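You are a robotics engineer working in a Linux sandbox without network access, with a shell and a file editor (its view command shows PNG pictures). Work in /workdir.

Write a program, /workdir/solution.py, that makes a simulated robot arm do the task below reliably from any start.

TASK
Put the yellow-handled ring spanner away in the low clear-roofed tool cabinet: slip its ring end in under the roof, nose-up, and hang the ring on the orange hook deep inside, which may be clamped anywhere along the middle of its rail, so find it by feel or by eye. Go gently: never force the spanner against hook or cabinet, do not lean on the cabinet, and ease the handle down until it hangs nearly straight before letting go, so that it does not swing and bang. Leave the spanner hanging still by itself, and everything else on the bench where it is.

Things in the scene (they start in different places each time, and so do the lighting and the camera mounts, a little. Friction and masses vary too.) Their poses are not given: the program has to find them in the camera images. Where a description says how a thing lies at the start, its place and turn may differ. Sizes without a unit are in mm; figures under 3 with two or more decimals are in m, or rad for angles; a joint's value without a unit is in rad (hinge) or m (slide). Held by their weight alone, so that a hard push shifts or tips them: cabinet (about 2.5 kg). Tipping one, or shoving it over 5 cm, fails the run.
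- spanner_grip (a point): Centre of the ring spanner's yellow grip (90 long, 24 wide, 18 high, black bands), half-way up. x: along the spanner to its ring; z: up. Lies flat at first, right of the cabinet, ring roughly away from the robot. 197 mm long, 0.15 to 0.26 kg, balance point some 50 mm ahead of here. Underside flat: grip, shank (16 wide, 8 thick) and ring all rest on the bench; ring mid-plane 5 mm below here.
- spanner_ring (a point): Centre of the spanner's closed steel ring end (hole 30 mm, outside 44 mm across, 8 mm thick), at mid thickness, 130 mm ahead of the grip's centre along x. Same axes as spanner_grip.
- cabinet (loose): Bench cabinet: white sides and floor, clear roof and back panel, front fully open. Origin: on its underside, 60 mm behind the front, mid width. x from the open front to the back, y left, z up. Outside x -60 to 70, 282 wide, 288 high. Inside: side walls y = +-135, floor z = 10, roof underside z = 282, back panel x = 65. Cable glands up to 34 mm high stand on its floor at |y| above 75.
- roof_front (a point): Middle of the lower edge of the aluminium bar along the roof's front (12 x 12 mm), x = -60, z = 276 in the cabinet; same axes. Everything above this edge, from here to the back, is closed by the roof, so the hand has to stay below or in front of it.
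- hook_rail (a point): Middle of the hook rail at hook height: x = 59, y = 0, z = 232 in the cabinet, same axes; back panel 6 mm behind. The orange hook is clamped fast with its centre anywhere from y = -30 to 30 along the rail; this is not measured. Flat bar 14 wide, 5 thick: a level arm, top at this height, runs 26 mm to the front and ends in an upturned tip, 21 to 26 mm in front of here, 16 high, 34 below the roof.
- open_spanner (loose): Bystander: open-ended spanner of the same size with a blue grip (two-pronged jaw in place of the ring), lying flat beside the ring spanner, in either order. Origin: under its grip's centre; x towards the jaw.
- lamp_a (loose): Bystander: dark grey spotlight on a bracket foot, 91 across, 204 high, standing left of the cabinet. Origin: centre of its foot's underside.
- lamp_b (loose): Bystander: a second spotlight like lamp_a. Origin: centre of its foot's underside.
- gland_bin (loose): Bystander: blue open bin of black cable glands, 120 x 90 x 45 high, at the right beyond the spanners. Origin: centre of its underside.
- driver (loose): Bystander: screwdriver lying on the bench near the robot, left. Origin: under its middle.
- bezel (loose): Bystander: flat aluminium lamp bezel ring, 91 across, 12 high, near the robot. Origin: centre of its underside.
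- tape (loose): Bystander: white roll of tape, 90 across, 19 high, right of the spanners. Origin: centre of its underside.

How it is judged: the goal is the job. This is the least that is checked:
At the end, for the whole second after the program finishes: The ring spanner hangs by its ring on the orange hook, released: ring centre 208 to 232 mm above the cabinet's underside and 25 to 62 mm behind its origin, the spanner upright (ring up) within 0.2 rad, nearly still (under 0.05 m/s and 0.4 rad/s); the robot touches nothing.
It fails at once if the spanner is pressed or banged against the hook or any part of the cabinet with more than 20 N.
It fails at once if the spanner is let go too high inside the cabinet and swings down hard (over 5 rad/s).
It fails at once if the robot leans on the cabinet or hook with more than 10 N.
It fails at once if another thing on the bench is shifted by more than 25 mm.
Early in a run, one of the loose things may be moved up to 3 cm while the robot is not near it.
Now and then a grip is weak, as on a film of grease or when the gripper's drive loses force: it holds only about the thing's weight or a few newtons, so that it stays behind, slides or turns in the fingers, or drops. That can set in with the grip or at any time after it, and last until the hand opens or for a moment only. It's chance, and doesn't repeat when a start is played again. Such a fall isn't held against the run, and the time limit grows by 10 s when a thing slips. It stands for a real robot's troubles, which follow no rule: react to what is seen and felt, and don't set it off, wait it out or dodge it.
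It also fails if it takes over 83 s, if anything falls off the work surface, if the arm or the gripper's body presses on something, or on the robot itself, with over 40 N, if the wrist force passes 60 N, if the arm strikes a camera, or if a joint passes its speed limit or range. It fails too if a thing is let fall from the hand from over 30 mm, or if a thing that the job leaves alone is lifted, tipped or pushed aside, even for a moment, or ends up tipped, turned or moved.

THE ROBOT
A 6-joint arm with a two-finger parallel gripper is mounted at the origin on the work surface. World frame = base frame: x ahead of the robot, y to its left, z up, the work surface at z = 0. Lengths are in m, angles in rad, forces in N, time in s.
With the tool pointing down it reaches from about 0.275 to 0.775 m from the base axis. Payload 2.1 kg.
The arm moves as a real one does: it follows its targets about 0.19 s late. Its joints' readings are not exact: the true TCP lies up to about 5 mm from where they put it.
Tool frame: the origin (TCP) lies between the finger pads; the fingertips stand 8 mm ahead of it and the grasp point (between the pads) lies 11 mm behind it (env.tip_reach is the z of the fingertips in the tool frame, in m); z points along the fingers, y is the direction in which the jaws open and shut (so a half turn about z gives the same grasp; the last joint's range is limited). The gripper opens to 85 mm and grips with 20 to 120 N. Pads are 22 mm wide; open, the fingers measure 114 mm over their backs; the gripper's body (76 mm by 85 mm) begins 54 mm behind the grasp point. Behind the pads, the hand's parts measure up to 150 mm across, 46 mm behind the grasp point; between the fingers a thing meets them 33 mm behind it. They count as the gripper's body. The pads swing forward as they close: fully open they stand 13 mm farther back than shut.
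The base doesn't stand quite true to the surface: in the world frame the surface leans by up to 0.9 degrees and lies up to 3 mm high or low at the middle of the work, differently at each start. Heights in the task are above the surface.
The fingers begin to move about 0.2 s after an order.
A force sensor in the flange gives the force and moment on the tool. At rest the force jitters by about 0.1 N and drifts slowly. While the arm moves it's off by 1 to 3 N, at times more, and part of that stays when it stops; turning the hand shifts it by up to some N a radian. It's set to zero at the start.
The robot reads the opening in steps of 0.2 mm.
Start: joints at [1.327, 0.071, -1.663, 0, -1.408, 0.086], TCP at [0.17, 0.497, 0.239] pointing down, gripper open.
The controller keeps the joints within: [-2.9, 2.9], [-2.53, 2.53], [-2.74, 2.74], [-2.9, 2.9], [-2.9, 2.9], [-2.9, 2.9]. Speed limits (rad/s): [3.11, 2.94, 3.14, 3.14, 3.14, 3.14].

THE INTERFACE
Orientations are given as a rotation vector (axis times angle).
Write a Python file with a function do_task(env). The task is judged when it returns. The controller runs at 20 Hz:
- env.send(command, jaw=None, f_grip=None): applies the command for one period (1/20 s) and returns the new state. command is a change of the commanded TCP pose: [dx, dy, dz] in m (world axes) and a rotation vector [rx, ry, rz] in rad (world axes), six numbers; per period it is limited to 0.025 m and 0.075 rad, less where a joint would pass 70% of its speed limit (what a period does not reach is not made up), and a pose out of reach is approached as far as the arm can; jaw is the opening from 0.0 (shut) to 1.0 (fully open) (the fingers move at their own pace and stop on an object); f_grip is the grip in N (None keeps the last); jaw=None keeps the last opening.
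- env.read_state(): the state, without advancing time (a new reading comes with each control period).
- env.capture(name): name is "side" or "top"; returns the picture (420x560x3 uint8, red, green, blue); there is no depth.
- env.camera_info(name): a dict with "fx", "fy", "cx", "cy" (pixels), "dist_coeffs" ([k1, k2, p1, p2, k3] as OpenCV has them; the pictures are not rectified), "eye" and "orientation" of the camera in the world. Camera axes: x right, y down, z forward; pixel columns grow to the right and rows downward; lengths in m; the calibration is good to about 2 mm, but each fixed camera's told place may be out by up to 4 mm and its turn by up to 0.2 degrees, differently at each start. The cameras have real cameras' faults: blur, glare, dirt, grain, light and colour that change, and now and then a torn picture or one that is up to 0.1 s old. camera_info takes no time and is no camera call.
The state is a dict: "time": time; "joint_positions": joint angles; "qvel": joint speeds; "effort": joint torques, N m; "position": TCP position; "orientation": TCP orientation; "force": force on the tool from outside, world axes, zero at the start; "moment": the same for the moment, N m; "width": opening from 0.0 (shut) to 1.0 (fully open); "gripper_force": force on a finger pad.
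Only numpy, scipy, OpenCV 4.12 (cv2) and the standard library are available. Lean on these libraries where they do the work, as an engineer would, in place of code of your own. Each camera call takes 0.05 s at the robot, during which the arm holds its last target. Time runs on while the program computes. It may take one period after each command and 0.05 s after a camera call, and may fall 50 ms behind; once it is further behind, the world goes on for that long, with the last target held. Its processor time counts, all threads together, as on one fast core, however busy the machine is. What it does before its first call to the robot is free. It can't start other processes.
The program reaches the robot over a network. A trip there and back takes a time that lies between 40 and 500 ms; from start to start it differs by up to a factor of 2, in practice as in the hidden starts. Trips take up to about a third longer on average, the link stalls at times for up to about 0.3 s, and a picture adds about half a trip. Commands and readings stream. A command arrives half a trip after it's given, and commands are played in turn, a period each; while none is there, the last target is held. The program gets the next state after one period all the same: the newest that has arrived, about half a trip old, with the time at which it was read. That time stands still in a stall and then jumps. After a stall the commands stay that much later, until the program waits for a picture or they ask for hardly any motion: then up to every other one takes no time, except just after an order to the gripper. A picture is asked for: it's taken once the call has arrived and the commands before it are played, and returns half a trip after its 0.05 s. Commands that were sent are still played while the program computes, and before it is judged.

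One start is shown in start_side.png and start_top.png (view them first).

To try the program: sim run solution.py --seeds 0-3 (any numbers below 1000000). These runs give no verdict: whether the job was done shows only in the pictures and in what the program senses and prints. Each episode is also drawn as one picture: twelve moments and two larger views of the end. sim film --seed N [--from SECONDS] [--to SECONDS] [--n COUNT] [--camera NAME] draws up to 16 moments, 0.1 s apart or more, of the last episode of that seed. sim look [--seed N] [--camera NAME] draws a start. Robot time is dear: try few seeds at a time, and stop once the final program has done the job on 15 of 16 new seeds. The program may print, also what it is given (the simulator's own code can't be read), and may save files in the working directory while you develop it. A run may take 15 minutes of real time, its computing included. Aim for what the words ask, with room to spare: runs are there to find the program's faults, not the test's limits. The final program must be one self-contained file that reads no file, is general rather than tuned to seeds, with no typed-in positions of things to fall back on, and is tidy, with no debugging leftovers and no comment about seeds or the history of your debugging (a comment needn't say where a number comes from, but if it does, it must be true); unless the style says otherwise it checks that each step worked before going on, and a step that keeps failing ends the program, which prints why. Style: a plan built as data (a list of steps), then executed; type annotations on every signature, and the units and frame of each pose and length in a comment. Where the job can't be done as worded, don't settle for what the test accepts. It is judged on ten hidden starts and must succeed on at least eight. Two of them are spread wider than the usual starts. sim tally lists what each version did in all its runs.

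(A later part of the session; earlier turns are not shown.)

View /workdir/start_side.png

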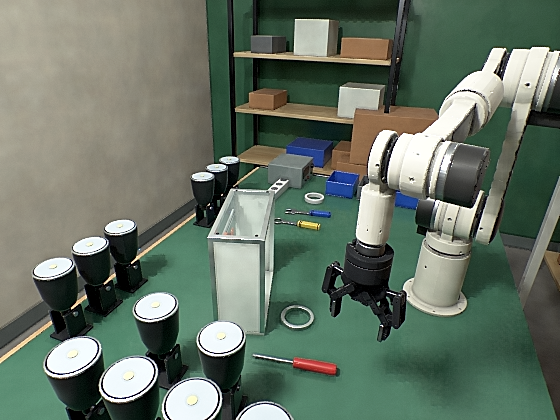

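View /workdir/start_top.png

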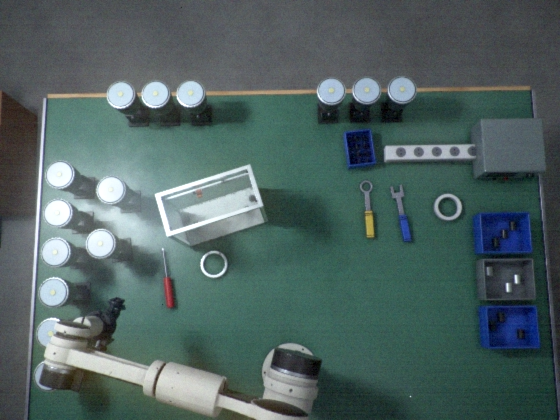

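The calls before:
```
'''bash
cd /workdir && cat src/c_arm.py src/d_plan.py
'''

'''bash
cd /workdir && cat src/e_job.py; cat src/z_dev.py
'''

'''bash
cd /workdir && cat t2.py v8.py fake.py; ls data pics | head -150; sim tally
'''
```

```text

# ---------------------------------------------------------------- moving

class Arm:
    """Streams joint paths to the robot as changes of the tool pose, and keeps its readings."""

    def __init__(self, env: Any) -> None:
        self.env = env
        self.states = [env.read_state()] * 4
        self.joints = np.array(self.states[-1]["joint_positions"], float)  # rad, as commanded
        self.tool = forward(self.joints)  # world pose, as commanded

    def command(self, joints: Array, **gripper: float) -> None:
        """Command joint angles (rad) for one period."""
        tool = forward(joints)
        self.states.append(self.env.send(difference(self.tool, tool), **gripper))
        self.joints, self.tool = joints, tool

    def wait(self, seconds: float) -> None:
        for _ in range(round(seconds / PERIOD)):
            self.command(self.joints)

    def mean(self, key: str, count: int = 4) -> Array:
        """Mean of a reading over the last few periods."""
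        return np.mean([state[key] for state in self.states[-count:]], axis=0)

    def jaws(self, opening: float, force: float) -> None:
        """Order an opening (m) and a grip (N), without waiting for the fingers."""
        self.command(self.joints, jaw=opening / JAW_SPAN, f_grip=force)

    def grip(self, force: float) -> None:
        """Close the jaws with a force (N) and wait until they stand."""
        self.jaws(0.0, force)
        for _ in range(round(2.5 / PERIOD)):
            self.wait(PERIOD)
            before, now = self.states[-4], self.states[-1]
            if now["width"] < 0.5 and before["width"] - now["width"] < 0.005 and now["time"] > before["time"]:
                return

    def release(self) -> None:
        """Open the jaws and wait until they are clear of the spanner's grip."""
        self.jaws(OPENING, GRIP_FORCE)
        for _ in range(round(2.5 / PERIOD)):
            if self.states[-1]["width"] * JAW_SPAN > 0.04:
                return
            self.wait(PERIOD)
        raise StepFailed("the fingers did not open")

    def felt_tool(self) -> Array:
        """Tool pose in the world from the latest joint readings."""
        return forward(self.mean("joint_positions", 2))

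    def holding(self) -> bool:
        """Whether the closed jaws are as far apart as the spanner's grip keeps them."""
        return 0.012 < self.states[-1]["width"] * JAW_SPAN < 0.030

    def settle(self) -> None:
        """Wait until the arm has come to rest; if it stops elsewhere than commanded, go on from there."""
        self.wait(0.3)
        for _ in range(40):
            self.wait(PERIOD)
            recent = self.states[-4:]
            lag = np.linalg.norm(recent[-1]["position"] - self.tool[:3, 3])
            creep = np.linalg.norm(recent[-1]["position"] - recent[0]["position"])
            if lag < 0.0013 and creep < 0.0004 and recent[-1]["time"] > recent[0]["time"] + 0.1:
                return
        self.joints = self.mean("joint_positions")
        self.tool = forward(self.joints)

    def follow(self, knots: Sequence[Array], speed: float, turn: float = 1.0,
               stop: Callable[[], bool] | None = None) -> bool:
        """Run from here through joint angles (rad); True if `stop` ended it early.

        The TCP stays under `speed` (m/s), the tool and each joint under `turn` (rad/s).
        """
        knots = np.vstack([self.joints, *knots])
        knots = knots[np.r_[True, np.linalg.norm(np.diff(knots, axis=0), axis=1) > 1e-4]]
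        if len(knots) < 2:
            return False
        along = np.r_[0, np.cumsum(np.linalg.norm(np.diff(knots, axis=0), axis=1))]
        spline = CubicSpline(along, knots, bc_type="natural")
        fine = np.linspace(0, along[-1], 200)
        tools = forward(spline(fine))
        shifts = np.linalg.norm(np.diff(tools[:, :3, 3], axis=0), axis=1)
        turns = Rotation.from_matrix(tools[1:, :3, :3] @ tools[:-1, :3, :3].transpose(0, 2, 1)).magnitude()
        swings = np.abs(np.diff(spline(fine), axis=0)).max(axis=1)
        clock = np.r_[0, np.cumsum(np.maximum.reduce([shifts / speed, turns / turn, swings / turn]))]
        ramp = np.hanning(3 + round(min(10, 60 * speed)))[1:-1]
        ticks = np.clip(np.arange(2 - len(ramp), clock[-1] / PERIOD + len(ramp)) * PERIOD, 0, clock[-1])
        for joints in spline(np.interp(np.convolve(ticks, ramp / ramp.sum(), "valid"), clock, fine)):
            self.command(np.clip(joints, -JOINT_LIMITS, JOINT_LIMITS))
            for _ in range(10 if stop else 0):
                if self.states[-1]["time"] > self.states[-3]["time"]:
                    break
                self.wait(PERIOD)  # the link has stalled: do not feel on blindly
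            if stop and stop():
                return True
        return False

    def line(self, goals: Sequence[Array], speed: float, turn: float = 1.0,
             stop: Callable[[], bool] | None = None) -> bool:
        """Take the tool along straight lines through world poses; otherwise as `follow`."""
        knots, start = [self.joints], self.tool
        for goal in goals:
            change = difference(start, goal)
            count = 1 + int(np.linalg.norm(change[:3]) / 0.05 + np.linalg.norm(change[3:]) / 0.3)
            for share in np.arange(1, count + 1) / count:
                knots.append(inverse(moved(start, share * change), knots[-1]))
            start = goal
        return self.follow(knots[1:], speed, turn, stop)


class FreeAir:
    """What the wrist sensor reads with nothing touched: its own offsets, and the weight of hand and spanner."""

    def __init__(self, empty: Sequence[State], loaded: Sequence[State]) -> None:
        """Fit to readings taken in free air without and with the spanner; the calm ones count."""
        samples = [(state, load) for states, load in ((empty, 0.0), (loaded, 1.0)) for state in states
                   if np.abs(state["qvel"]).max() < 0.7]
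        terms = np.vstack([self.terms(state, load) for state, load in samples])
        readings = np.concatenate([np.r_[state["force"], state["moment"]] for state, _ in samples])
        self.weights = np.linalg.lstsq(terms, readings)[0]

    @staticmethod
    def terms(state: State, load: float) -> Array:
        """Force and moment (rows, world axes) as linear in the unknowns (columns)."""
        turn = Rotation.from_rotvec(state["orientation"]).as_matrix()
        leverage = np.cross([0, 0, 1], turn.T).T
        return block_diag(np.c_[turn, np.eye(3), [0, 0, load]], np.c_[turn, np.eye(3), leverage[:, 2], load * leverage])

    def reading(self, state: State) -> Array:
        """Force (N) and moment (N m) in world axes with the spanner in the hand."""
        return (self.terms(state, 1.0) @ self.weights).reshape(2, 3)


class Touch:
    """Tells whether the tool has met something since this was made; needs `free_air` if the hand turns."""

    def __init__(self, arm: Arm, force_limit: float, moment_limit: float = np.inf,
                 free_air: FreeAir | None = None) -> None:
        self.arm, self.free_air = arm, free_air
        self.force_limit, self.moment_limit = force_limit, moment_limit  # N, N m
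        self.zero = self.reading(4)

    def reading(self, count: int) -> Array:
        """Force (N) and moment (N m) in world axes over the last few periods."""
        measured = np.array([self.arm.mean("force", count), self.arm.mean("moment", count)])
        return measured - self.free_air.reading(self.arm.states[-1]) if self.free_air else measured

    def direction(self) -> Array:
        """Unit vector (world axes) in which the tool is being pushed."""
        force = self.reading(4)[0] - self.zero[0]
        return force / max(np.linalg.norm(force), 1e-6)

    def __call__(self) -> bool:
        force, moment = np.linalg.norm(self.reading(3) - self.zero, axis=1)
        return bool(force > self.force_limit or moment > self.moment_limit)


# ---------------------------------------------------------------- planning

def grasp_pose(tilt: float, behind: float) -> Array:
    """Tool pose in the spanner frame: `behind` the ring (m), the hand leaning over it by `tilt` (rad)."""
    grasp = pose(pitch=-tilt) @ TOOL_DOWN
    tip_height = TIP_GAP + PAD_HALF_WIDTH * abs(np.sin(tilt)) - RING_HALF
    grasp[:3, 3] = np.array([-behind, 0, tip_height]) - TIP_REACH * grasp[:3, 2]
    return grasp


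def clearance(joints: Array, cabinet: Array) -> float:
    """Least distance (m) from the hand and the wrist motor to the cabinet's walls and roof."""
    tool = forward(joints)
    hand = [circle(0.043, 12) - [0, 0, back] for back in np.arange(0.065, 0.19, 0.03)]
    fingers = [[0, side * y, -back] for side in (1, -1) for y, back in ((0.045, 0), (0.06, 0.03), (0.075, 0.057))]
    motor = [circle(0.047, 12)[:, [0, 2, 1]] - [0, out, LINKS[-1, 2]] for out in np.linspace(0, 0.123, 5)]
    points = np.vstack([place(tool, np.vstack(hand + fingers)), place(tool @ pose(yaw=-joints[5]), np.vstack(motor))])
    points = place(np.linalg.inv(cabinet), points)[:, None]
    beyond = np.maximum(CABINET_PANELS[:, 0] - points, points - CABINET_PANELS[:, 1])
    return float(np.linalg.norm(np.maximum(beyond, 0), axis=-1).min())


def ring_place(pitch: Any) -> Array:
    """Where the ring has most room round the hook (m, hook frame) for a spanner pitch (rad)."""
    return np.stack([np.interp(pitch, RING_PITCHES, column) for column in RING_PLACES.T], -1)


def plan_swing(hook: Array, held: Array, pitch: float) -> tuple[float, Array]:
    """Joint path (rad) that turns the spanner about the hook from `pitch` to upright, and its cost.

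    On the way the wrist has to pass its singularity: straight through, or round it on either side.
    Each costs the ring some yaw and roll, so all three are fitted and the cheapest is taken.
    """
    pitches = np.linspace(pitch, np.pi / 2, 8)
    places, into_hook = ring_place(pitches), np.linalg.inv(hook)
    yaw_weight = np.r_[3.0, np.full(6, 1.3), 1.8]
    roll_weight = np.r_[1.5, np.full(6, 0.7), 8.0]

    def faults(flat: Array) -> Array:
        path = flat.reshape(-1, 6)
        spanner = into_hook @ forward(path) @ held
        return np.r_[200 * (spanner[:, :3, 3] - places).ravel(),
                     10 * (np.arctan2(spanner[:, 2, 0], spanner[:, 0, 0]) - pitches),
                     yaw_weight * spanner[:, 1, 2], roll_weight * spanner[:, 1, 0],
                     0.15 * np.diff(path, axis=0).ravel(), 0.4 * np.diff(path, 2, axis=0).ravel(),
                     30 * np.maximum(np.abs(path) - JOINT_RANGE, 0).ravel()]

    fits = []
    for side in (0, 1, -1):
        path = np.tile([np.arctan2(hook[1, 3], hook[0, 3]), -0.2, -2.3, 0, -0.6, 0], (len(pitches), 1))
        path[:, 3] = side * np.linspace(0.4, 2.4, len(pitches))
        path[:, 5] = -path[:, 3]
        if side == 0:
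            path[:, 4] = np.linspace(-0.7, 0.7, len(pitches))
        fits.append(least_squares(faults, path.ravel(), method="lm", ftol=3e-3, max_nfev=1500))
    best = min(fits, key=lambda fit: fit.cost)
    return best.cost, best.x.reshape(-1, 6)


def seat_height(pitch: float) -> float:
    """Hook z (m) of the ring's centre when it rests on the hook's arm at a spanner pitch (rad)."""
    rim = np.sqrt(RING_INNER ** 2 - HOOK_HALF_WIDTH ** 2)
    return HOOK_TOP - rim * np.sin(pitch) + RING_HALF * np.cos(pitch)


def threading_pitch(hook: Array, cabinet: Array, held: Array) -> float:
    """The lowest pitch (rad), which gives the ring most room, that keeps the hand clear of the roof."""
    for pitch in np.radians(np.arange(38, 60, 2)):
        over = hook @ pose((ring_place(pitch)[0], 0, OVER_HOOK), pitch=pitch)
        if clearance(inverse(over @ np.linalg.inv(held)), cabinet) > 0.012:
            return pitch
    raise StepFailed("held like this, the hand would meet the roof")


def can_grasp(tool: Array, cabinet: Array) -> bool:
    """Whether the arm reaches a tool pose in the world with room to spare by the cabinet."""
    try:
        inverse(moved(tool, np.array([0, 0, 0.1])))
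        return clearance(inverse(tool), cabinet) > 0.022
    except StepFailed:
        return False


def close_lookout(spanner: Array) -> Array:
    """Joint angles (rad) with the hand close behind a lying spanner but not covering it from above."""
    grip = place(spanner, GRIP_CENTRE)
    radius = np.hypot(*grip[:2])
    if radius < 0.42:
        return LOOKOUTS[int(grip[1] > -0.15)]
    bearing = np.arctan2(grip[1], grip[0])
    return inverse(pose(yaw=bearing) @ pose((max(radius - 0.16, 0.30), 0, 0.14), pitch=0.2) @ TOOL_DOWN)


def choose_grasp(spanner: Array, cabinet: Array, hook: Array) -> Array | None:
    """The grasp (tool pose in the spanner frame) that hangs it best, or None if none fits where it lies."""
    options = []
    for tilt, behind in HANGING_GRASPS:
        grasp = grasp_pose(tilt, behind)
        if can_grasp(spanner @ grasp, cabinet):
            cost, _ = plan_swing(hook, np.linalg.inv(grasp), np.radians(42))
            options.append((cost, grasp))
            if cost < 0.08 or len(options) == 2:
                break
    return min(options, key=lambda option: option[0])[1] if options else None


def choose_free_place(top: Camera, image: Array, cabinet: Array, grasp: Array) -> Array:
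    """A bare spot of bench (spanner pose in the world) where both `grasp` and a hanging grasp fit."""
    shades = cv2.GaussianBlur(np.log(image + 20), (0, 0), 1.0)
    clutter = np.abs(shades - cv2.blur(shades, (13, 13))).max(axis=2)
    footprint = np.mgrid[-0.2:0.05:0.007, -0.07:0.07:0.007, 0:1].reshape(3, -1).T
    spots = [pose(yaw=bearing) @ pose((radius, 0, RING_HALF), turn) @ pose((0.14, 0, 0))
             for radius in (0.28, 0.33, 0.38) for bearing in np.arange(-0.8, 0.5, 0.1) for turn in (0, -0.6, 0.6)]
    for spot in sorted(spots, key=lambda spot: np.mean(sample(clutter, top.project(place(spot, footprint))) ** 2)):
        if all(can_grasp(spot @ way, cabinet) for way in (grasp, grasp_pose(*HANGING_GRASPS[1]))):
            return spot
    raise StepFailed("there is no free place to lay the spanner")


def fit_held(sightings: Sequence[Sighting], grasp: Array) -> tuple[Array, Array]:
    """Spanner pose in the tool frame, and the shift (m, world) from the arm's readings to the cameras'."""
    pinch = pose(grasp[:3, 3])
    spreads = np.array([0.01, 0.0015, 0.0015, 0.04, 0.04, 0.01, 0.01, 0.01])  # m and rad, expected

    def held(guess: Array) -> Array:
        """For a slide (m), yaw and pitch (rad) of the spanner about the fingertips."""
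        return np.linalg.inv(grasp) @ pinch @ pose(guess[:3], *guess[3:5]) @ np.linalg.inv(pinch)

    def faults(guess: Array) -> Array:
        misses = [seen.misses(moved(seen.tool @ held(guess), guess[5:]))
                  / ([0.25, 0.25, 0.4] if seen.camera.name == "top" else [1.0, 0.35, 0.35]) for seen in sightings]
        return np.concatenate(misses + [guess / spreads])

    fit = least_squares(faults, np.zeros(len(spreads)), x_scale=spreads, method="lm")
    DBG.append(('fit', fit.x * 1e3, fit.fun))
    if np.abs(fit.fun).max() > 4:
        raise StepFailed("the spanner is not where it was gripped")
    return held(fit.x), fit.x[5:]
```

```text

# ---------------------------------------------------------------- the job

class Job:
    """What is known so far, and the steps that act on it. Poses are in the world unless noted."""

    def __init__(self, env: Any) -> None:
        self.arm, self.top, self.side = Arm(env), Camera(env, "top"), Camera(env, "side")
        self.bench_picture = np.empty(0)  # from the top, before the arm covers the middle of the bench
        self.cabinet = self.hook = np.eye(4)  # as the top camera sees them
        self.lying: Array | None = None  # the spanner, where it was last seen or laid on the bench
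        self.home: Array | None = None  # a clear place to lay it
        self.bench_felt: Array | None = None  # m, world point where the fingertips last met the bench
        self.grasp = np.eye(4)  # the tool in the spanner frame, as planned
        self.held = np.eye(4)  # the spanner in the tool frame, as measured
        self.held_width = 0.0  # the jaws' opening then, as a share of their span
        self.shift = np.zeros(3)  # m, from the arm's readings to what the cameras see
        self.aim = np.eye(4)  # the hook frame in the arm's own terms
        self.pitch = 0.0  # rad, of the spanner while the ring goes over the hook
        self.swing = np.empty((0, 6))  # rad, joint path from there to upright
        self.empty_readings: list[State] = []  # taken in free air before the first pick
        self.lifted_at = 0  # index of the first reading with the spanner in the air
        self.free_air: FreeAir | None = None
        self.way_in: list[Array] = []  # rad, joint angles passed between the outside and the hook
        self.way_round: list[Array] = []  # rad, joint angles passed since the ring went on the hook
        self.was_inside = False
        self.hung = False

    # Helpers

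    def dropped(self) -> bool:
        return not self.arm.holding()

    def expect_held(self) -> None:
        if self.dropped():
            raise StepFailed("the spanner has left the fingers")

    def ring(self, tool: Array) -> Array:
        """The ring's centre (m, hook frame) for a tool pose."""
        return (np.linalg.inv(self.aim) @ tool @ self.held)[:3, 3]

    def with_ring_at(self, joints: Array, target: Array) -> Array:
        """Joint angles (rad) with the same wrist that have the ring's centre at a target (m, hook frame)."""
        fit = least_squares(lambda first: self.ring(forward(np.r_[first, joints[3:]])) - target,
                            joints[:3], method="lm")
        return np.r_[fit.x, joints[3:]]

    def ring_to(self, target: Sequence[float], speed: float, touch: Touch | None = None) -> bool:
        """Slide the ring's centre to a target (m, hook frame) at `speed` (m/s); True if a touch ended it."""
        goal = moved(self.arm.tool, self.aim[:3, :3] @ (target - self.ring(self.arm.tool)))
        return self.arm.line([goal], speed, stop=touch)

    def away(self, tool: Array) -> Array:
        """Joint angles (rad) with a tool pose raised and drawn back to where it can pass the cabinet."""
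        depth = place(np.linalg.inv(self.cabinet), tool[:3, 3])[0]
        room = max(np.hypot(*tool[:2, 3]) - 0.21, 0)
        back = self.cabinet[:3, 0] * np.clip(-0.28 - depth, -room, 0)
        return inverse(moved(tool, back + [0, 0, CARRY_HEIGHT - tool[2, 3]]))

    def past_cabinet(self, goal: Array) -> list[Array]:
        """Joint angles (rad) that lead from here round the cabinet's front towards those of a goal."""
        start = self.away(self.arm.tool)
        count = 1 + int(abs(goal[0] - start[0]) / 0.35)
        return [self.away(forward(joints)) for joints in np.linspace(start, goal, count, endpoint=False)]

    def over_bench(self, tool: Array) -> Array:
        """A grasp's tool pose, at the height from which to feel for the bench: lower if it was felt nearby."""
        if self.bench_felt is not None and np.linalg.norm(self.bench_felt[:2] - tool[:2, 3]) < 0.08:
            return moved(tool, np.array([0, 0, self.bench_felt[2]]))
        return moved(tool, np.array([0, 0, 0.012]))

    def feel_down(self) -> float:
        """Lower the hand slowly until it touches; the TCP's world z there (m)."""
        self.arm.wait(0.4)
        lowest = moved(self.arm.tool, np.array([0, 0, -0.035]))
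        if not self.arm.line([lowest], 0.006, stop=Touch(self.arm, 3.0)):
            raise StepFailed("the bench was not felt")
        return self.arm.states[-2]["position"][2]

    def take(self) -> None:
        """Grip the lying spanner and lift it."""
        arm, tool = self.arm, self.lying @ self.grasp
        start, bump = self.over_bench(tool), Touch(arm, 9.0)
        way = [] if np.linalg.norm(arm.tool[:2, 3] - tool[:2, 3]) < 0.2 else [self.away(tool)]
        way += [inverse(moved(start, np.array([0, 0, height]))) for height in (0.085, 0.055, 0.035, 0.015, 0)]
        arm.follow(way, 0.25, 1.3)
        arm.wait(0.3)
        if bump():
            raise StepFailed("the fingers came down on something")
        self.empty_readings = self.empty_readings or arm.states[:]
        rise = self.feel_down() + TIP_SWING + TIP_GAP - tool[2, 3]
        DBG.append(('bench', rise * 1e3, 'tilt', -self.grasp[0, 2]))
        if rise > 0.016:
            raise StepFailed("the fingers came down on something")
        self.bench_felt = np.r_[tool[:2, 3], rise]
        tool[2, 3] += rise
        arm.line([tool], 0.08)
        arm.wait(0.1)
        arm.grip(GRIP_FORCE)
        if not arm.holding():
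            raise StepFailed("the fingers did not close on the grip")
        self.lifted_at = len(arm.states) + round(1 / PERIOD)
        arm.line([moved(tool, np.array([0, 0, CARRY_HEIGHT - tool[2, 3]]))], 0.2, stop=self.dropped)
        self.expect_held()

    def shift_spanner(self) -> None:
        """Take the spanner any way that fits and lay it on a free part of the bench."""
        grasps = [grasp_pose(*way) @ pose(yaw=twist) for way in SHIFTING_GRASPS for twist in (0, np.pi)]
        grasp = next((grasp for grasp in grasps if can_grasp(self.lying @ grasp, self.cabinet)), None)
        if grasp is None:
            raise StepFailed("the spanner lies out of the hand's reach")
        self.grasp, self.home = grasp, choose_free_place(self.top, self.bench_picture, self.cabinet, grasp)
        self.take()
        self.lay_down()
        self.look()

    def sight(self, camera: Camera, image: Array, held: Array, shift: Array) -> Sighting:
        """Find the spanner in a picture just taken, expecting it at `held` (tool frame) plus `shift` (m)."""
        self.arm.wait(2 * PERIOD)
        self.expect_held()
        tool = self.arm.felt_tool()
        seen = sight_spanner(camera, image, tool, moved(tool @ held, shift))
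        DBG.append((camera.name, round(seen.steel, 2), round(seen.grip, 2)))
        return seen

    def expect_unmoved(self) -> None:
        """See from the side that the grip sits in the fingers as it was measured."""
        for count in (1, 3):
            seen = self.sight(self.side, self.side.picture(count), self.held, self.shift)
            _, ring, grip = np.abs(seen.misses(moved(seen.tool @ self.held, self.shift)))
            DBG.append(('inside', ring, grip))
            squeeze = abs(self.arm.states[-1]["width"] - self.held_width) * JAW_SPAN
            if seen.grip > 0.08 and ring < 4.5 and grip < 2.5 and squeeze < 0.00035:  # px, px, m
                return
        raise StepFailed("the spanner has moved in the fingers")

    # Steps

    def survey(self) -> None:
        """Take a first picture of the whole bench and leave the start pose over the lamps."""
        self.arm.jaws(OPENING, GRIP_FORCE)
        self.bench_picture = self.top.picture(1)
        way = [inverse(moved(self.arm.tool, np.array([-0.01, -0.06, 0.07])), self.arm.joints), LOOKOUTS[0]]
        try:
            self.lying = find_spanner(self.top, self.bench_picture)
            way.append(close_lookout(self.lying))
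        except StepFailed:
            self.lying = None
        self.arm.follow(way, 0.45, 1.2)

    def look(self) -> None:
        """Find cabinet, hook and spanner from close by, until two looks in a row agree."""
        self.arm.wait(EARLY - self.arm.states[-1]["time"])
        lookouts = ([] if self.lying is None else [close_lookout(self.lying)]) + list(LOOKOUTS)
        before = np.full((2, 3), np.inf)  # m, world; cabinet and ring at the last look
        for _ in range(6):
            lookout = lookouts.pop(0)
            if np.abs(lookout - self.arm.joints).max() > 0.2:
                self.arm.follow([lookout], 0.45, 1.3)
                self.arm.wait(0.1)
            image = self.top.picture(2)
            try:
                self.cabinet = find_cabinet(self.top, image)
                self.hook = find_hook(self.top, image, self.cabinet)
                if self.was_inside and seen_hanging(self.top, image, self.hook):
                    return self.check_hanging()
                self.lying = find_spanner(self.top, image)
            except StepFailed:
                if lookouts:
                    continue
                raise
            now = np.array([self.cabinet[:3, 3], self.lying[:3, 3]])
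            if np.abs(now - before).max() < 0.003:
                return
            before = now
            lookouts.insert(0, close_lookout(self.lying))
        raise StepFailed("the spanner is not seen in one place")

    def pick(self) -> None:
        """Take the spanner in a grasp that can hang it; if none fits, first lay it somewhere better."""
        grasp = choose_grasp(self.lying, self.cabinet, self.hook)
        if grasp is None:
            self.shift_spanner()
            grasp = choose_grasp(self.lying, self.cabinet, self.hook)
        if grasp is None:
            raise StepFailed("no grasp for hanging fits where the spanner lies")
        self.grasp, self.home = grasp, self.lying
        self.take()

    def show(self) -> None:
        """Measure the held spanner and the hook in the same pictures, so that the cameras' errors cancel.

        One picture is taken with the hand twisted, which tells a slide in the fingers from such an error.
        """
        self.expect_held()
        arm, planned = self.arm, np.linalg.inv(self.grasp)
        depth = np.clip(0.39 - np.hypot(*self.hook[:2, 3]), -0.165, -0.105)  # m, hook x; not too near the base
        straight = inverse(self.hook @ pose((depth, 0, 0.25), pitch=0.38) @ self.grasp)
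        twisted = straight + [0, 0, 0, 0, 0, 0.9]
        way = [] if np.abs(arm.joints - straight).max() < 0.1 else self.past_cabinet(twisted)
        arm.follow([*way, twisted], 0.3, 1.3, stop=self.dropped)
        arm.settle()
        sightings = [self.sight(self.top, self.top.picture(2), planned, np.zeros(3))]
        if sightings[0].steel < 0.12:
            raise StepFailed("the spanner has turned in the fingers")
        arm.follow([straight], 0.3, 1.3)
        arm.settle()
        from_top, from_side = self.top.picture(), self.side.picture(2)
        self.cabinet = find_cabinet(self.top, from_top)
        self.hook = find_hook(self.top, from_top, self.cabinet)
        align_side(self.side, from_side, self.cabinet)
        sightings += [self.sight(self.top, from_top, planned, np.zeros(3)),
                      self.sight(self.side, from_side, planned, np.zeros(3))]
        if sightings[1].steel < 0.12 or sightings[2].grip < 0.1:
            raise StepFailed("the spanner has turned in the fingers")
        self.held, self.shift = fit_held(sightings, self.grasp)
        self.held_width = arm.states[-1]["width"]
        askew = np.abs(difference(np.eye(4), self.grasp @ self.held)[4:]).max()
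        if askew > 0.045 and arm.states[-1]["time"] < TIME_LIMIT - REGRASP_TIME:
            raise StepFailed("the spanner sits askew in the fingers")
        self.aim = moved(self.hook, -self.shift)
        self.pitch = threading_pitch(self.aim, moved(self.cabinet, -self.shift), self.held)
        cost, self.swing = plan_swing(self.aim, self.held, self.pitch)
        DBG.append(('swing', np.degrees(self.pitch), cost, self.swing[-1]))
        if cost > 3:
            raise StepFailed("the arm cannot bring the spanner upright at the hook")

    def enter(self) -> None:
        """Slip the ring in under the roof, nose-up, stopping short of the hook."""
        arm, threading = self.arm, forward(self.swing[0])
        self.way_in, self.was_inside = [arm.joints], True
        short = np.array([0, 0, OVER_HOOK - 0.002])  # m, hook frame
        arm.line([moved(threading, self.aim[:3, :3] @ (short - self.ring(threading)))], 0.11, stop=self.dropped)
        self.way_in.append(arm.joints)
        arm.wait(0.5)
        self.expect_unmoved()
        self.free_air = FreeAir(self.empty_readings, arm.states[self.lifted_at:])

    def thread(self) -> None:
        """Pass the ring over the hook's tip and lower it until it is felt to rest on the hook's arm."""
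        arm, seat, depth = self.arm, seat_height(self.pitch), ring_place(self.pitch)[0]
        moves = [(OVER_HOOK, 0.02), (seat + 0.005, 0.012), (seat - 0.008, 0.004)]  # hook z (m), speed (m/s)
        arm.wait(0.2)
        for _ in range(4):
            touch = Touch(arm, 3.5, 0.09)
            if not any(self.ring_to((depth, 0, height), speed, touch) for height, speed in moves):
                raise StepFailed("the ring did not meet the hook")
            contact = self.ring(arm.felt_tool())
            DBG.append(('land', (contact - [depth, 0, seat]) * 1e3))
            self.expect_held()
            if contact[2] < seat + 0.007:
                self.aim = self.aim @ pose((0, 0, contact[2] - seat))
                return
            # It met the tip or the rail: try again a little to the side that it is pushed to.
            self.ring_to(contact, 0.05)
            arm.wait(0.15)
            push = (self.aim[:3, :3].T @ touch.direction())[:2]
            self.ring_to((contact[0] - 0.002, contact[1], OVER_HOOK), 0.03)
            arm.settle()
            self.expect_unmoved()
            if contact[0] < depth - 0.004:
                self.aim = self.aim @ pose((0, 0, 0.003))
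            else:
                push = push / np.linalg.norm(push) if np.linalg.norm(push) > 0.6 else np.array([1.0, 0])
                self.aim = self.aim @ pose((*(0.0025 * push), 0))
        raise StepFailed("the ring does not go over the hook")

    def give_way(self, touch: Touch) -> None:
        """Move the ring, and the hook's supposed place with it, a little the way it is pushed."""
        self.arm.wait(0.3)
        target = self.ring(self.arm.tool)
        DBG.append(('yield', target * 1e3, (touch.reading(4) - touch.zero).reshape(2, 3)[0] @ self.aim[:3, :3], (touch.reading(4) - touch.zero)[1] @ self.aim[:3, :3]))
        self.aim = moved(self.aim, 0.002 * touch.direction())
        self.arm.follow([self.with_ring_at(self.arm.joints, target)], 0.03)
        self.arm.wait(0.55)

    def ease_down(self) -> None:
        """Turn the spanner about the hook until it is upright, giving way wherever the ring touches."""
        arm, pitches = self.arm, np.linspace(self.pitch, np.pi / 2, len(self.swing))
        arm.follow([self.with_ring_at(self.swing[0], ring_place(self.pitch))], 0.03)
        arm.wait(0.7)
        self.way_round = [arm.joints]
        touch, passed = Touch(arm, 2.4, 0.2, self.free_air), 1
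        for _ in range(10):
            knots = [self.with_ring_at(joints, ring_place(pitch)) for joints, pitch in zip(self.swing, pitches)]
            if not arm.follow(knots[passed:], 0.04, 0.6, stop=lambda: touch() or self.dropped()):
                arm.settle()
            rise, run = (np.linalg.inv(self.aim) @ arm.tool @ self.held)[[2, 0], 0]
            pitch = np.arctan2(rise, run)
            passed = int(np.clip(np.searchsorted(pitches, pitch + 0.03), 1, len(knots) - 1))
            self.way_round[1:] = knots[1:passed]
            self.expect_held()
            if touch():
                self.give_way(touch)
            elif np.allclose(arm.joints, knots[-1], atol=0.01):
                return
        raise StepFailed("the ring keeps catching on the hook")

    def seat(self) -> None:
        """Lower the upright spanner until the hook takes its weight."""
        arm, seat, depth = self.arm, seat_height(np.pi / 2), ring_place(np.pi / 2)[0]
        touch = Touch(arm, 3.0, 0.2)
        for _ in range(4):
            if not self.ring_to((depth, 0, seat - 0.015), 0.0027, touch):
                raise StepFailed("the hook did not take the spanner's weight")
            DBG.append(('seat', (self.ring(arm.felt_tool()) - [depth, 0, seat]) * 1e3, touch.direction() @ self.aim[:3, :3]))
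            self.expect_held()
            if touch.direction()[2] > 0.75:
                break
            self.give_way(touch)
        arm.line([moved(arm.tool, np.array([0, 0, 0.0005]))], 0.02)
        arm.wait(0.2)

    def let_go(self) -> None:
        """Open the fingers and draw the hand back, as far as the joints' ranges allow."""
        arm = self.arm
        arm.release()
        knots, bounds = [arm.joints], (-JOINT_LIMITS, JOINT_LIMITS)
        for back in (0.025, 0.05, 0.075):  # m
            goal = moved(arm.tool, -back * self.aim[:3, 0])
            fit = least_squares(lambda joints: difference(forward(joints), goal) * [10, 10, 10, 1, 1, 1],
                                np.clip(knots[-1], *bounds), bounds=bounds)
            knots.append(fit.x)
        arm.follow(knots[1:], 0.07, 0.6)
        arm.wait(0.3)

    def check_hanging(self) -> None:
        """See that the spanner hangs there, and give any swing time to die away."""
        if not seen_hanging(self.top, self.top.picture(), self.hook):
            raise StepFailed("the spanner is not seen hanging on the hook")
        self.arm.wait(np.clip(TIME_LIMIT - 3 - self.arm.states[-1]["time"], 0, 2))
        self.hung = True

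    # Recoveries

    def back_out(self) -> None:
        """Leave the cabinet the way the hand came in, lifting a ring that is still held off the hook."""
        arm = self.arm
        if self.dropped():
            arm.release()
        arm.follow(self.way_round[::-1], 0.06, 0.8)
        if arm.holding() and self.ring(arm.tool)[0] > 0.01:
            for height in OVER_HOOK + np.array([0, 0.006, 0.012, 0.018]):
                arm.wait(0.5)
                touch = Touch(arm, 3.0)
                self.ring_to((*self.ring(arm.tool)[:2], height), 0.015, touch)
                if not self.ring_to((0.012, *self.ring(arm.tool)[1:]), 0.012, touch):
                    break
                self.ring_to(self.ring(arm.felt_tool()) + [0.002, 0, 0], 0.04)
            else:
                raise StepFailed("the ring does not come off the hook")
        arm.follow([arm.joints + (self.way_in[0] - arm.joints) / 2, self.way_in[0]], 0.12)
        self.way_in, self.way_round = [], []

    def lay_down(self) -> None:
        """Lay the spanner on the bench, however it has turned in the fingers, and raise the open hand."""
        arm = self.arm
        if arm.holding():
            tool = self.over_bench(self.home @ self.grasp)
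            lean = np.clip(0.3 - self.grasp[0, 2], 0, 0.6)  # rad, raises the ring so that it lands at a slant

            def above(ahead: float, height: float, pitch: float) -> Array:
                """Joint angles with the tool `ahead` of and `height` over that pose (m), pitched up (rad)."""
                along, across = self.home[:3, 0], self.home[:3, 1]
                return inverse(moved(tool, np.r_[ahead * along + [0, 0, height], -pitch * across]))

            beside = self.away(tool)
            arm.follow([*self.past_cabinet(beside), beside, above(0.03, CARRY_HEIGHT - 0.015, lean)], 0.35, 1.3)
            arm.jaws(0.0, LOOSE_FORCE)
            arm.follow([above(0.012, 0.12, lean), above(0, 0.065, lean), above(0, 0.03, lean / 2),
                        above(0, 0.003, 0)], 0.1, 0.9)
            tool[2, 3] = self.feel_down() if arm.holding() else arm.tool[2, 3]
            arm.line([moved(tool, np.array([0, 0, 0.002]))], 0.05)
            self.lying = self.home
        arm.release()
        if arm.tool[2, 3] < 0.08:
            arm.line([moved(arm.tool, np.array([0, 0, 0.1 - arm.tool[2, 3]]))], 0.25)
        else:
            arm.follow([self.away(arm.tool)], 0.35, 1.3)


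@dataclass(frozen=True)
class Step:
    """One step of the plan. If it fails, `recovery` is run and the plan resumes at the step named `resume`."""

    name: str
    action: Callable[[Job], None]
    resume: str
    recovery: tuple[Callable[[Job], None], ...] = ()
    tries: int = 3


PLAN = [
    Step("survey", Job.survey, resume="survey", tries=1),
    Step("look", Job.look, resume="look"),
    Step("pick", Job.pick, resume="look", recovery=(Job.lay_down,), tries=4),
    Step("show", Job.show, resume="look", recovery=(Job.lay_down,)),
    Step("enter", Job.enter, resume="look", recovery=(Job.back_out, Job.lay_down)),
    Step("thread", Job.thread, resume="show", recovery=(Job.back_out,)),
    Step("ease down", Job.ease_down, resume="show", recovery=(Job.back_out,)),
    Step("seat", Job.seat, resume="show", recovery=(Job.back_out,)),
    Step("let go", Job.let_go, resume="let go"),
    Step("check", Job.check_hanging, resume="look", recovery=(Job.back_out, Job.lay_down), tries=2),
]


def execute(plan: Sequence[Step], job: Job) -> None:
    """Run a plan's steps in order; raises StepFailed once a step has used up its tries."""
    names = [step.name for step in plan]
    failures = dict.fromkeys(names, 0)
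    index = 0
    while index < len(plan) and not job.hung:
        step = plan[index]
        try:
            step.action(job)
            print(f"{job.arm.states[-1]['time']:5.1f} s  {step.name}: done")
            index += 1
        except StepFailed as failure:
            print(f"{job.arm.states[-1]['time']:5.1f} s  {step.name}: {failure}")
            failures[step.name] += 1
            if failures[step.name] >= step.tries:
                raise StepFailed(f"'{step.name}' failed {step.tries} times: {failure}") from failure
            for action in step.recovery:
                action(job)
            index = names.index(step.resume)


def do_task(env: Any) -> None:
    """Put the ring spanner away on its hook."""
    try:
        execute(PLAN, Job(env))
        print("The spanner hangs on the hook.")
    except StepFailed as failure:
        print(f"Stopped: {failure}")

import pickle
np.set_printoptions(precision=2,suppress=True,linewidth=220,legacy='1.25')
class _D:
    def append(s,x): print('      ',*x)
DBG=_D()
class Rec:
    def __init__(s,env): s.env=env;s.shots=[];s.t=0
    def __getattr__(s,n): return getattr(s.env,n)
    def send(s,*a,**k):
        r=s.env.send(*a,**k);s.t=r['time'];return r
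    def capture(s,n):
        im=s.env.capture(n);s.shots.append((n,s.t,im));return im
def probe(job,y=True):
    arm=job.arm;p1=job.ring(arm.tool);p0=p1*[1,1,0]+([-.003,0,.228] if y else [0,0,.232]);job.ring_to(p0,.03);arm.settle();out=[]
    for d in ([1,0,0],[-1,0,0],[0,1,0],[0,-1,0])[:4 if y else 2]:
        t=Touch(arm,2.5,.06);hit=job.ring_to(p0+np.array(d)*.013,.005,t);out.append((job.ring(arm.felt_tool())*1e3)[np.abs(d).argmax()] if hit else np.nan)
        if len(out)==1 and hit: p0[0]=out[0]/1e3-.005
        job.ring_to(p0,.04);arm.wait(.8)
    if y: job.ring_to([p0[0],p1[1],p1[2]],.03);job.aim=job.aim@pose((p0[0]-p1[0],0,0));arm.settle()
    print('   PROBE',np.array(out),'mid',np.reshape(out,(-1,2)).mean(1),'aim x',p1[0]*1e3)
def do_task(env):
    r=Rec(env);job=Job(r);plan=list(PLAN);marks=[]
    if 'HOOKS' in globals(): plan=HOOKS(plan)
    def wrap(st):
        def f(job):
            n=len(job.arm.states);marks.append((st.name,n))
            try: st.action(job)
            finally:
                if st.name in('thread','ease down','seat','let go','enter'):
                    S=job.arm.states[n-1:];F=np.array([s['force']-(job.free_air.reading(s)[0] if job.free_air else 0) for s in S]);F-=F[0];print('       peak dF %.1f'%np.linalg.norm(F,axis=1).max(),F[np.linalg.norm(F,axis=1).argmax()],'w %.1f'%(S[-1]['width']*85))
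        return Step(st.name,f,st.resume,st.recovery,st.tries)
    try: execute([wrap(s) for s in plan],job)
    except StepFailed as e: print('STOPPED',e)
    finally:
        tag=int(env.camera_info('top')['eye'][0]*1e5);print('tag',tag)
        pickle.dump(dict(top_info=env.camera_info('top'),side_info=env.camera_info('side'),shots=r.shots,states=job.arm.states,marks=marks,job={k:v for k,v in vars(job).items() if k not in('arm','top','side','free_air','empty_readings')}),open('/workdir/data/run_%d.pkl'%tag,'wb'))
```

```text
exec(open('src/a_head.py').read()+open('src/b_vis.py').read())
DBG=[];V=[]
import pickle,glob,time
class E:
    def __init__(s,d):s.d=d
    def camera_info(s,n):return s.d[n+'_info']
D=[pickle.load(open(f,'rb')) for f in sorted(glob.glob('data/probe_*.pkl'))]
i=dict(D[0]['top_info']);i['eye']=np.mean([d['top_info']['eye'] for d in D],0);i['orientation']=Rotation.from_rotvec([d['top_info']['orientation'] for d in D]).mean().as_rotvec()
top=Camera(E({'top_info':i}),'top');out=[];H=[]
for k in range(12,72):
    img=cv2.imread(f'looks/{k}.png')[...,::-1].astype(np.float32)
    try:
        c=find_cabinet(top,img);h=find_hook(top,img,c);s=find_spanner(top,img);out.append((c,h,s));V.append(top.plan_view(img,s@pose((-.2,-.04,.006)),(.24,.08),.001));cv2.circle(V[-1],(200,40),22,(255,0,0));cv2.rectangle(V[-1],(25,28),(115,52),(255,0,0));H.append(top.plan_view(img,h@pose((-.08,-.17,.235)),(.2,.34),.002));cv2.line(H[-1],(0,85),(50,85),(255,0,0))
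        if 0:print(k,c[:2,3].round(3),'r',np.hypot(*c[:2,3]).round(2),'yaw',np.degrees(np.arctan2(c[1,0],c[0,0])).round(),'sp',s[:2,3].round(2),np.degrees(np.arctan2(s[1,0],s[0,0])).round(),'in cab',(np.linalg.inv(c)@s)[:2,3].round(3))
    except StepFailed as e: print(k,e,img.shape)
for d in D:
    top=Camera(E(d),'top');img=np.median(d['top'],0).astype(np.float32);c=find_cabinet(top,img);out.append((c,find_hook(top,img,c),find_spanner(top,img)))
np.save('data/layouts.npy',out)
print(sorted(DBG[::2])[:8],sorted(DBG[1::2])[:8]);cv2.imwrite('pics/R.png',np.vstack([np.hstack(V[i:i+5]) for i in range(0,60,5)]+[np.hstack(H[i:i+12]) for i in range(0,60,12)])[...,::-1].astype(np.uint8))DBG=[]
exec(open('core.py').read())
import pickle,sys
class E:
    def __init__(s,d):s.d=d
    def camera_info(s,n):return s.d[n+'_info']
d=pickle.load(open(f'data/run_{sys.argv[1]}.pkl','rb'));top=Camera(E(d),'top');V=[]
for i in (1,3,5,7,9):
    im=np.mean([s[2] for s in d['shots'][i:i+2]],0).astype(np.float32);V.append(cv2.resize(im[120:330,150:400].astype(np.uint8),None,fx=1.6,fy=1.6))
    try: c=find_cabinet(top,im);print(c[:2,3]);print(find_hook(top,im,c)[:2,3]);s=find_spanner(top,im);print(s[:2,3],s[:2,0])
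    except StepFailed as e:print(e)
cv2.imwrite('pics/R.png',np.hstack(V)[...,::-1])
# kinematic stand-in: checks paths, reach and clearances on the surveyed layouts
import sys,io,contextlib
DBG=[]
exec(open('/workdir/core.py').read())
import pickle,glob
D0=pickle.load(open(sorted(glob.glob('data/probe_*.pkl'))[0],'rb'))
real_show=Job.sight
class Fake:
    def __init__(s,c,h,sp): s.c,s.h,s.sp=c,h,sp;s.q=np.array([1.327,.071,-1.663,0,-1.408,.086]);s.t=0;s.w=1;s.held=None;s.log=[];s.job=None;s.dq=0
    def camera_info(s,n):return D0[n+'_info']
    def capture(s,n): s.t+=.27;return D0[n][0]
    def read_state(s):
        T=forward(s.q);F=np.zeros(3);M=np.zeros(3)
        tip=place(T,[[.011,0,.003],[-.011,0,.003]])[:,2].min()-(.0 if s.held is None else .006)
        F[2]+=max(-tip,0)*1e4
        if s.held is not None:
            S=np.linalg.inv(s.h)@T@s.held
            if S[0,3]>.025 and abs(S[1,3])<.01: M[1]+=max(seat_height(np.arctan2(S[2,0],S[0,0]))-S[2,3],0)*400
        return dict(time=s.t,joint_positions=s.q,qvel=np.zeros(6),position=T[:3,3],orientation=Rotation.from_matrix(T[:3,:3]).as_rotvec(),force=F,moment=M,width=s.w,gripper_force=0)
    def send(s,cmd,jaw=None,f_grip=None):
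        q=sys._getframe(1).f_locals['joints'];s.dq=max(s.dq,np.abs(q-s.q).max()/.05,np.linalg.norm(cmd[:3])/.025*2.1,np.linalg.norm(cmd[3:])/.075*2.1);s.q=q;s.t+=.05;(np.linalg.norm(cmd[3:])>.075 or np.linalg.norm(cmd[:3])>.025) and print('FAST',sys._getframe(3).f_code.co_name,cmd.round(3));T=forward(q)
        if jaw is not None:
            if jaw==0:
                if s.held is None:s.held=np.linalg.inv(T)@s.sp
                s.w=.255
            else:
                s.w=jaw
                if s.held is not None:s.sp=T@s.held;s.held=None
        sc=9
        if s.held is not None and not s.job.way_in:
            p=place(np.linalg.inv(s.c)@T@s.held,circle(.022))[:,None];sc=np.linalg.norm(np.maximum(np.maximum(CABINET_PANELS[:,0]-p,p-CABINET_PANELS[:,1]),0),axis=-1).min()
        w=T[:3,3]-.315*T[:3,2]
        s.log.append((clearance(q,s.c) if not s.job.way_in else 9,clearance(q,s.c),sc,np.hypot(*T[:2,3]),np.hypot(*w[:2]),-np.max(abs(q)-[2.9,2.53,2.74,2.9,2.9,2.9])))
        return s.read_state()
def run(c,h,sp,failat=None):
    f=Fake(c,h,sp);g=globals()
    g.update(find_cabinet=lambda *a:c,find_hook=lambda *a:h,find_spanner=lambda *a:f.sp,align_side=lambda *a:None,seen_hanging=lambda *a:f.sp[2,3]>.2,
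      sight_spanner=lambda cam,im,tool,e:Sighting(cam,tool,cam.project(place(tool@f.held,[[0,0,0],GRIP_CENTRE])),.5,.3))
    job=f.job=Job(f);plan=list(PLAN);once=[]
    if failat:
        i=[s.name for s in plan].index(failat);st=plan[i]
        def act(j):
            st.action(j)
            if not once: once.append(1);raise StepFailed('test')
        plan[i]=Step(st.name,act,st.resume,st.recovery,st.tries)
    o=io.StringIO()
    with contextlib.redirect_stdout(o):
        try: execute(plan,job);r='ok'
        except StepFailed as e:r=str(e)
    m=np.min(f.log,0);S=np.linalg.inv(h)@forward(job.swing)@job.held if len(job.swing) else np.zeros((1,4,4))
    return '%s t%.0f clear out%3.0f in%3.0f ring%3.0f rT%3.0f rW%3.0f lim%.2f spd%.1f tilt%.2f yaw%2.0f/%2.0f roll%2.0f pitch%2.0f %s'%(r,f.t,*(m[:5]*1e3),m[5],f.dq,-job.grasp[0,2],np.degrees(abs(S[:,1,2]).max()),np.degrees(abs(S[-1,1,2])),np.degrees(abs(S[-1,1,0])),np.degrees(np.arctan2(S[-1,2,0],S[-1,0,0])),[l for l in o.getvalue().split('\n') if l and 'done' not in l and 'test' not in l])
if __name__=='__main__':
    from multiprocessing import Pool
    L=np.load('data/layouts.npy');fa=sys.argv[1] if len(sys.argv)>1 else None
    def one(k): return '%2d r%.2f '%((k+12)%72,np.hypot(*L[k,1,:2,3]))+run(*L[k],fa)
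    print('\n'.join(Pool(4).map(one,range(72))))
data:
cab.npy
e1_22998.pkl
e1_23590.pkl
kin.pkl
layouts.npy
probe_215122024.pkl
probe_215135251.pkl
probe_215135675.pkl
probe_215135716.pkl
probe_215136145.pkl
probe_215143566.pkl
probe_215143689.pkl
probe_215144158.pkl
probe_215144814.pkl
probe_215150689.pkl
probe_215150866.pkl
probe_215151782.pkl
run_20072.pkl
run_21070.pkl
run_21837.pkl
run_22482.pkl
run_22998.pkl
run_23158.pkl
run_23590.pkl
run_24229.pkl
run_24742.pkl
run_26076.pkl
run_26421.pkl
run_26856.pkl
run_27118.pkl

pics:
F.png
R.png
S.png
T.png
Z.png
cs.png
film_13_1.png
film_15_0.png
film_15_1.png
film_17_1.png
film_17_2.png
film_21_0.png
film_21_1.png
film_21_3.png
film_21_6.png
film_29_0.png
film_29_10.png
film_29_3.png
film_29_4.png
film_29_5.png
film_29_7.png
film_29_8.png
film_29_9.png
film_33_4.png
film_33_5.png
film_33_6.png
film_33_7.png
film_39_10.png
film_39_13.png
film_39_29.png
film_39_5.png
film_39_63.png
film_39_67.png
k2.png
kin.png
look_1.png
part_0_1.png
part_1_1.png
part_2_5.png
part_3_29.png
version 1, probe.py: 12 runs, on seeds 0-11; peak wrist force 0 N, highest fall 0 mm, largest shift of a thing to be left alone 0 mm
version 2, probe2.py: 1 runs, on seeds 1; peak wrist force 1 N, highest fall 0 mm, largest shift of a thing to be left alone 0 mm
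version 3, exp1.py: 2 runs, on seeds 0-1; peak wrist force 46 N, highest fall 0 mm, largest shift of a thing to be left alone 0 mm
version 4, dev.py: 2 runs, on seeds 1-2; peak wrist force 54 N, highest fall 2 mm, largest shift of a thing to be left alone 0 mm
version 5, dev.py: 4 runs, on seeds 0-1,3,6; peak wrist force 28 N, highest fall 3 mm, largest shift of a thing to be left alone 0 mm
version 6, p3.py: 8 runs, on seeds 0,3-5,7-10; peak wrist force 2 N, highest fall 0 mm, largest shift of a thing to be left alone 0 mm
version 7, dev.py: 4 runs, on seeds 4-7; peak wrist force 26 N, highest fall 0 mm, largest shift of a thing to be left alone 0 mm
version 8, dev.py: 6 runs, on seeds 5,10,13,29,63,67; peak wrist force 42 N, highest fall 0 mm, largest shift of a thing to be left alone 0 mm
The program as it stands hasn't run.
```

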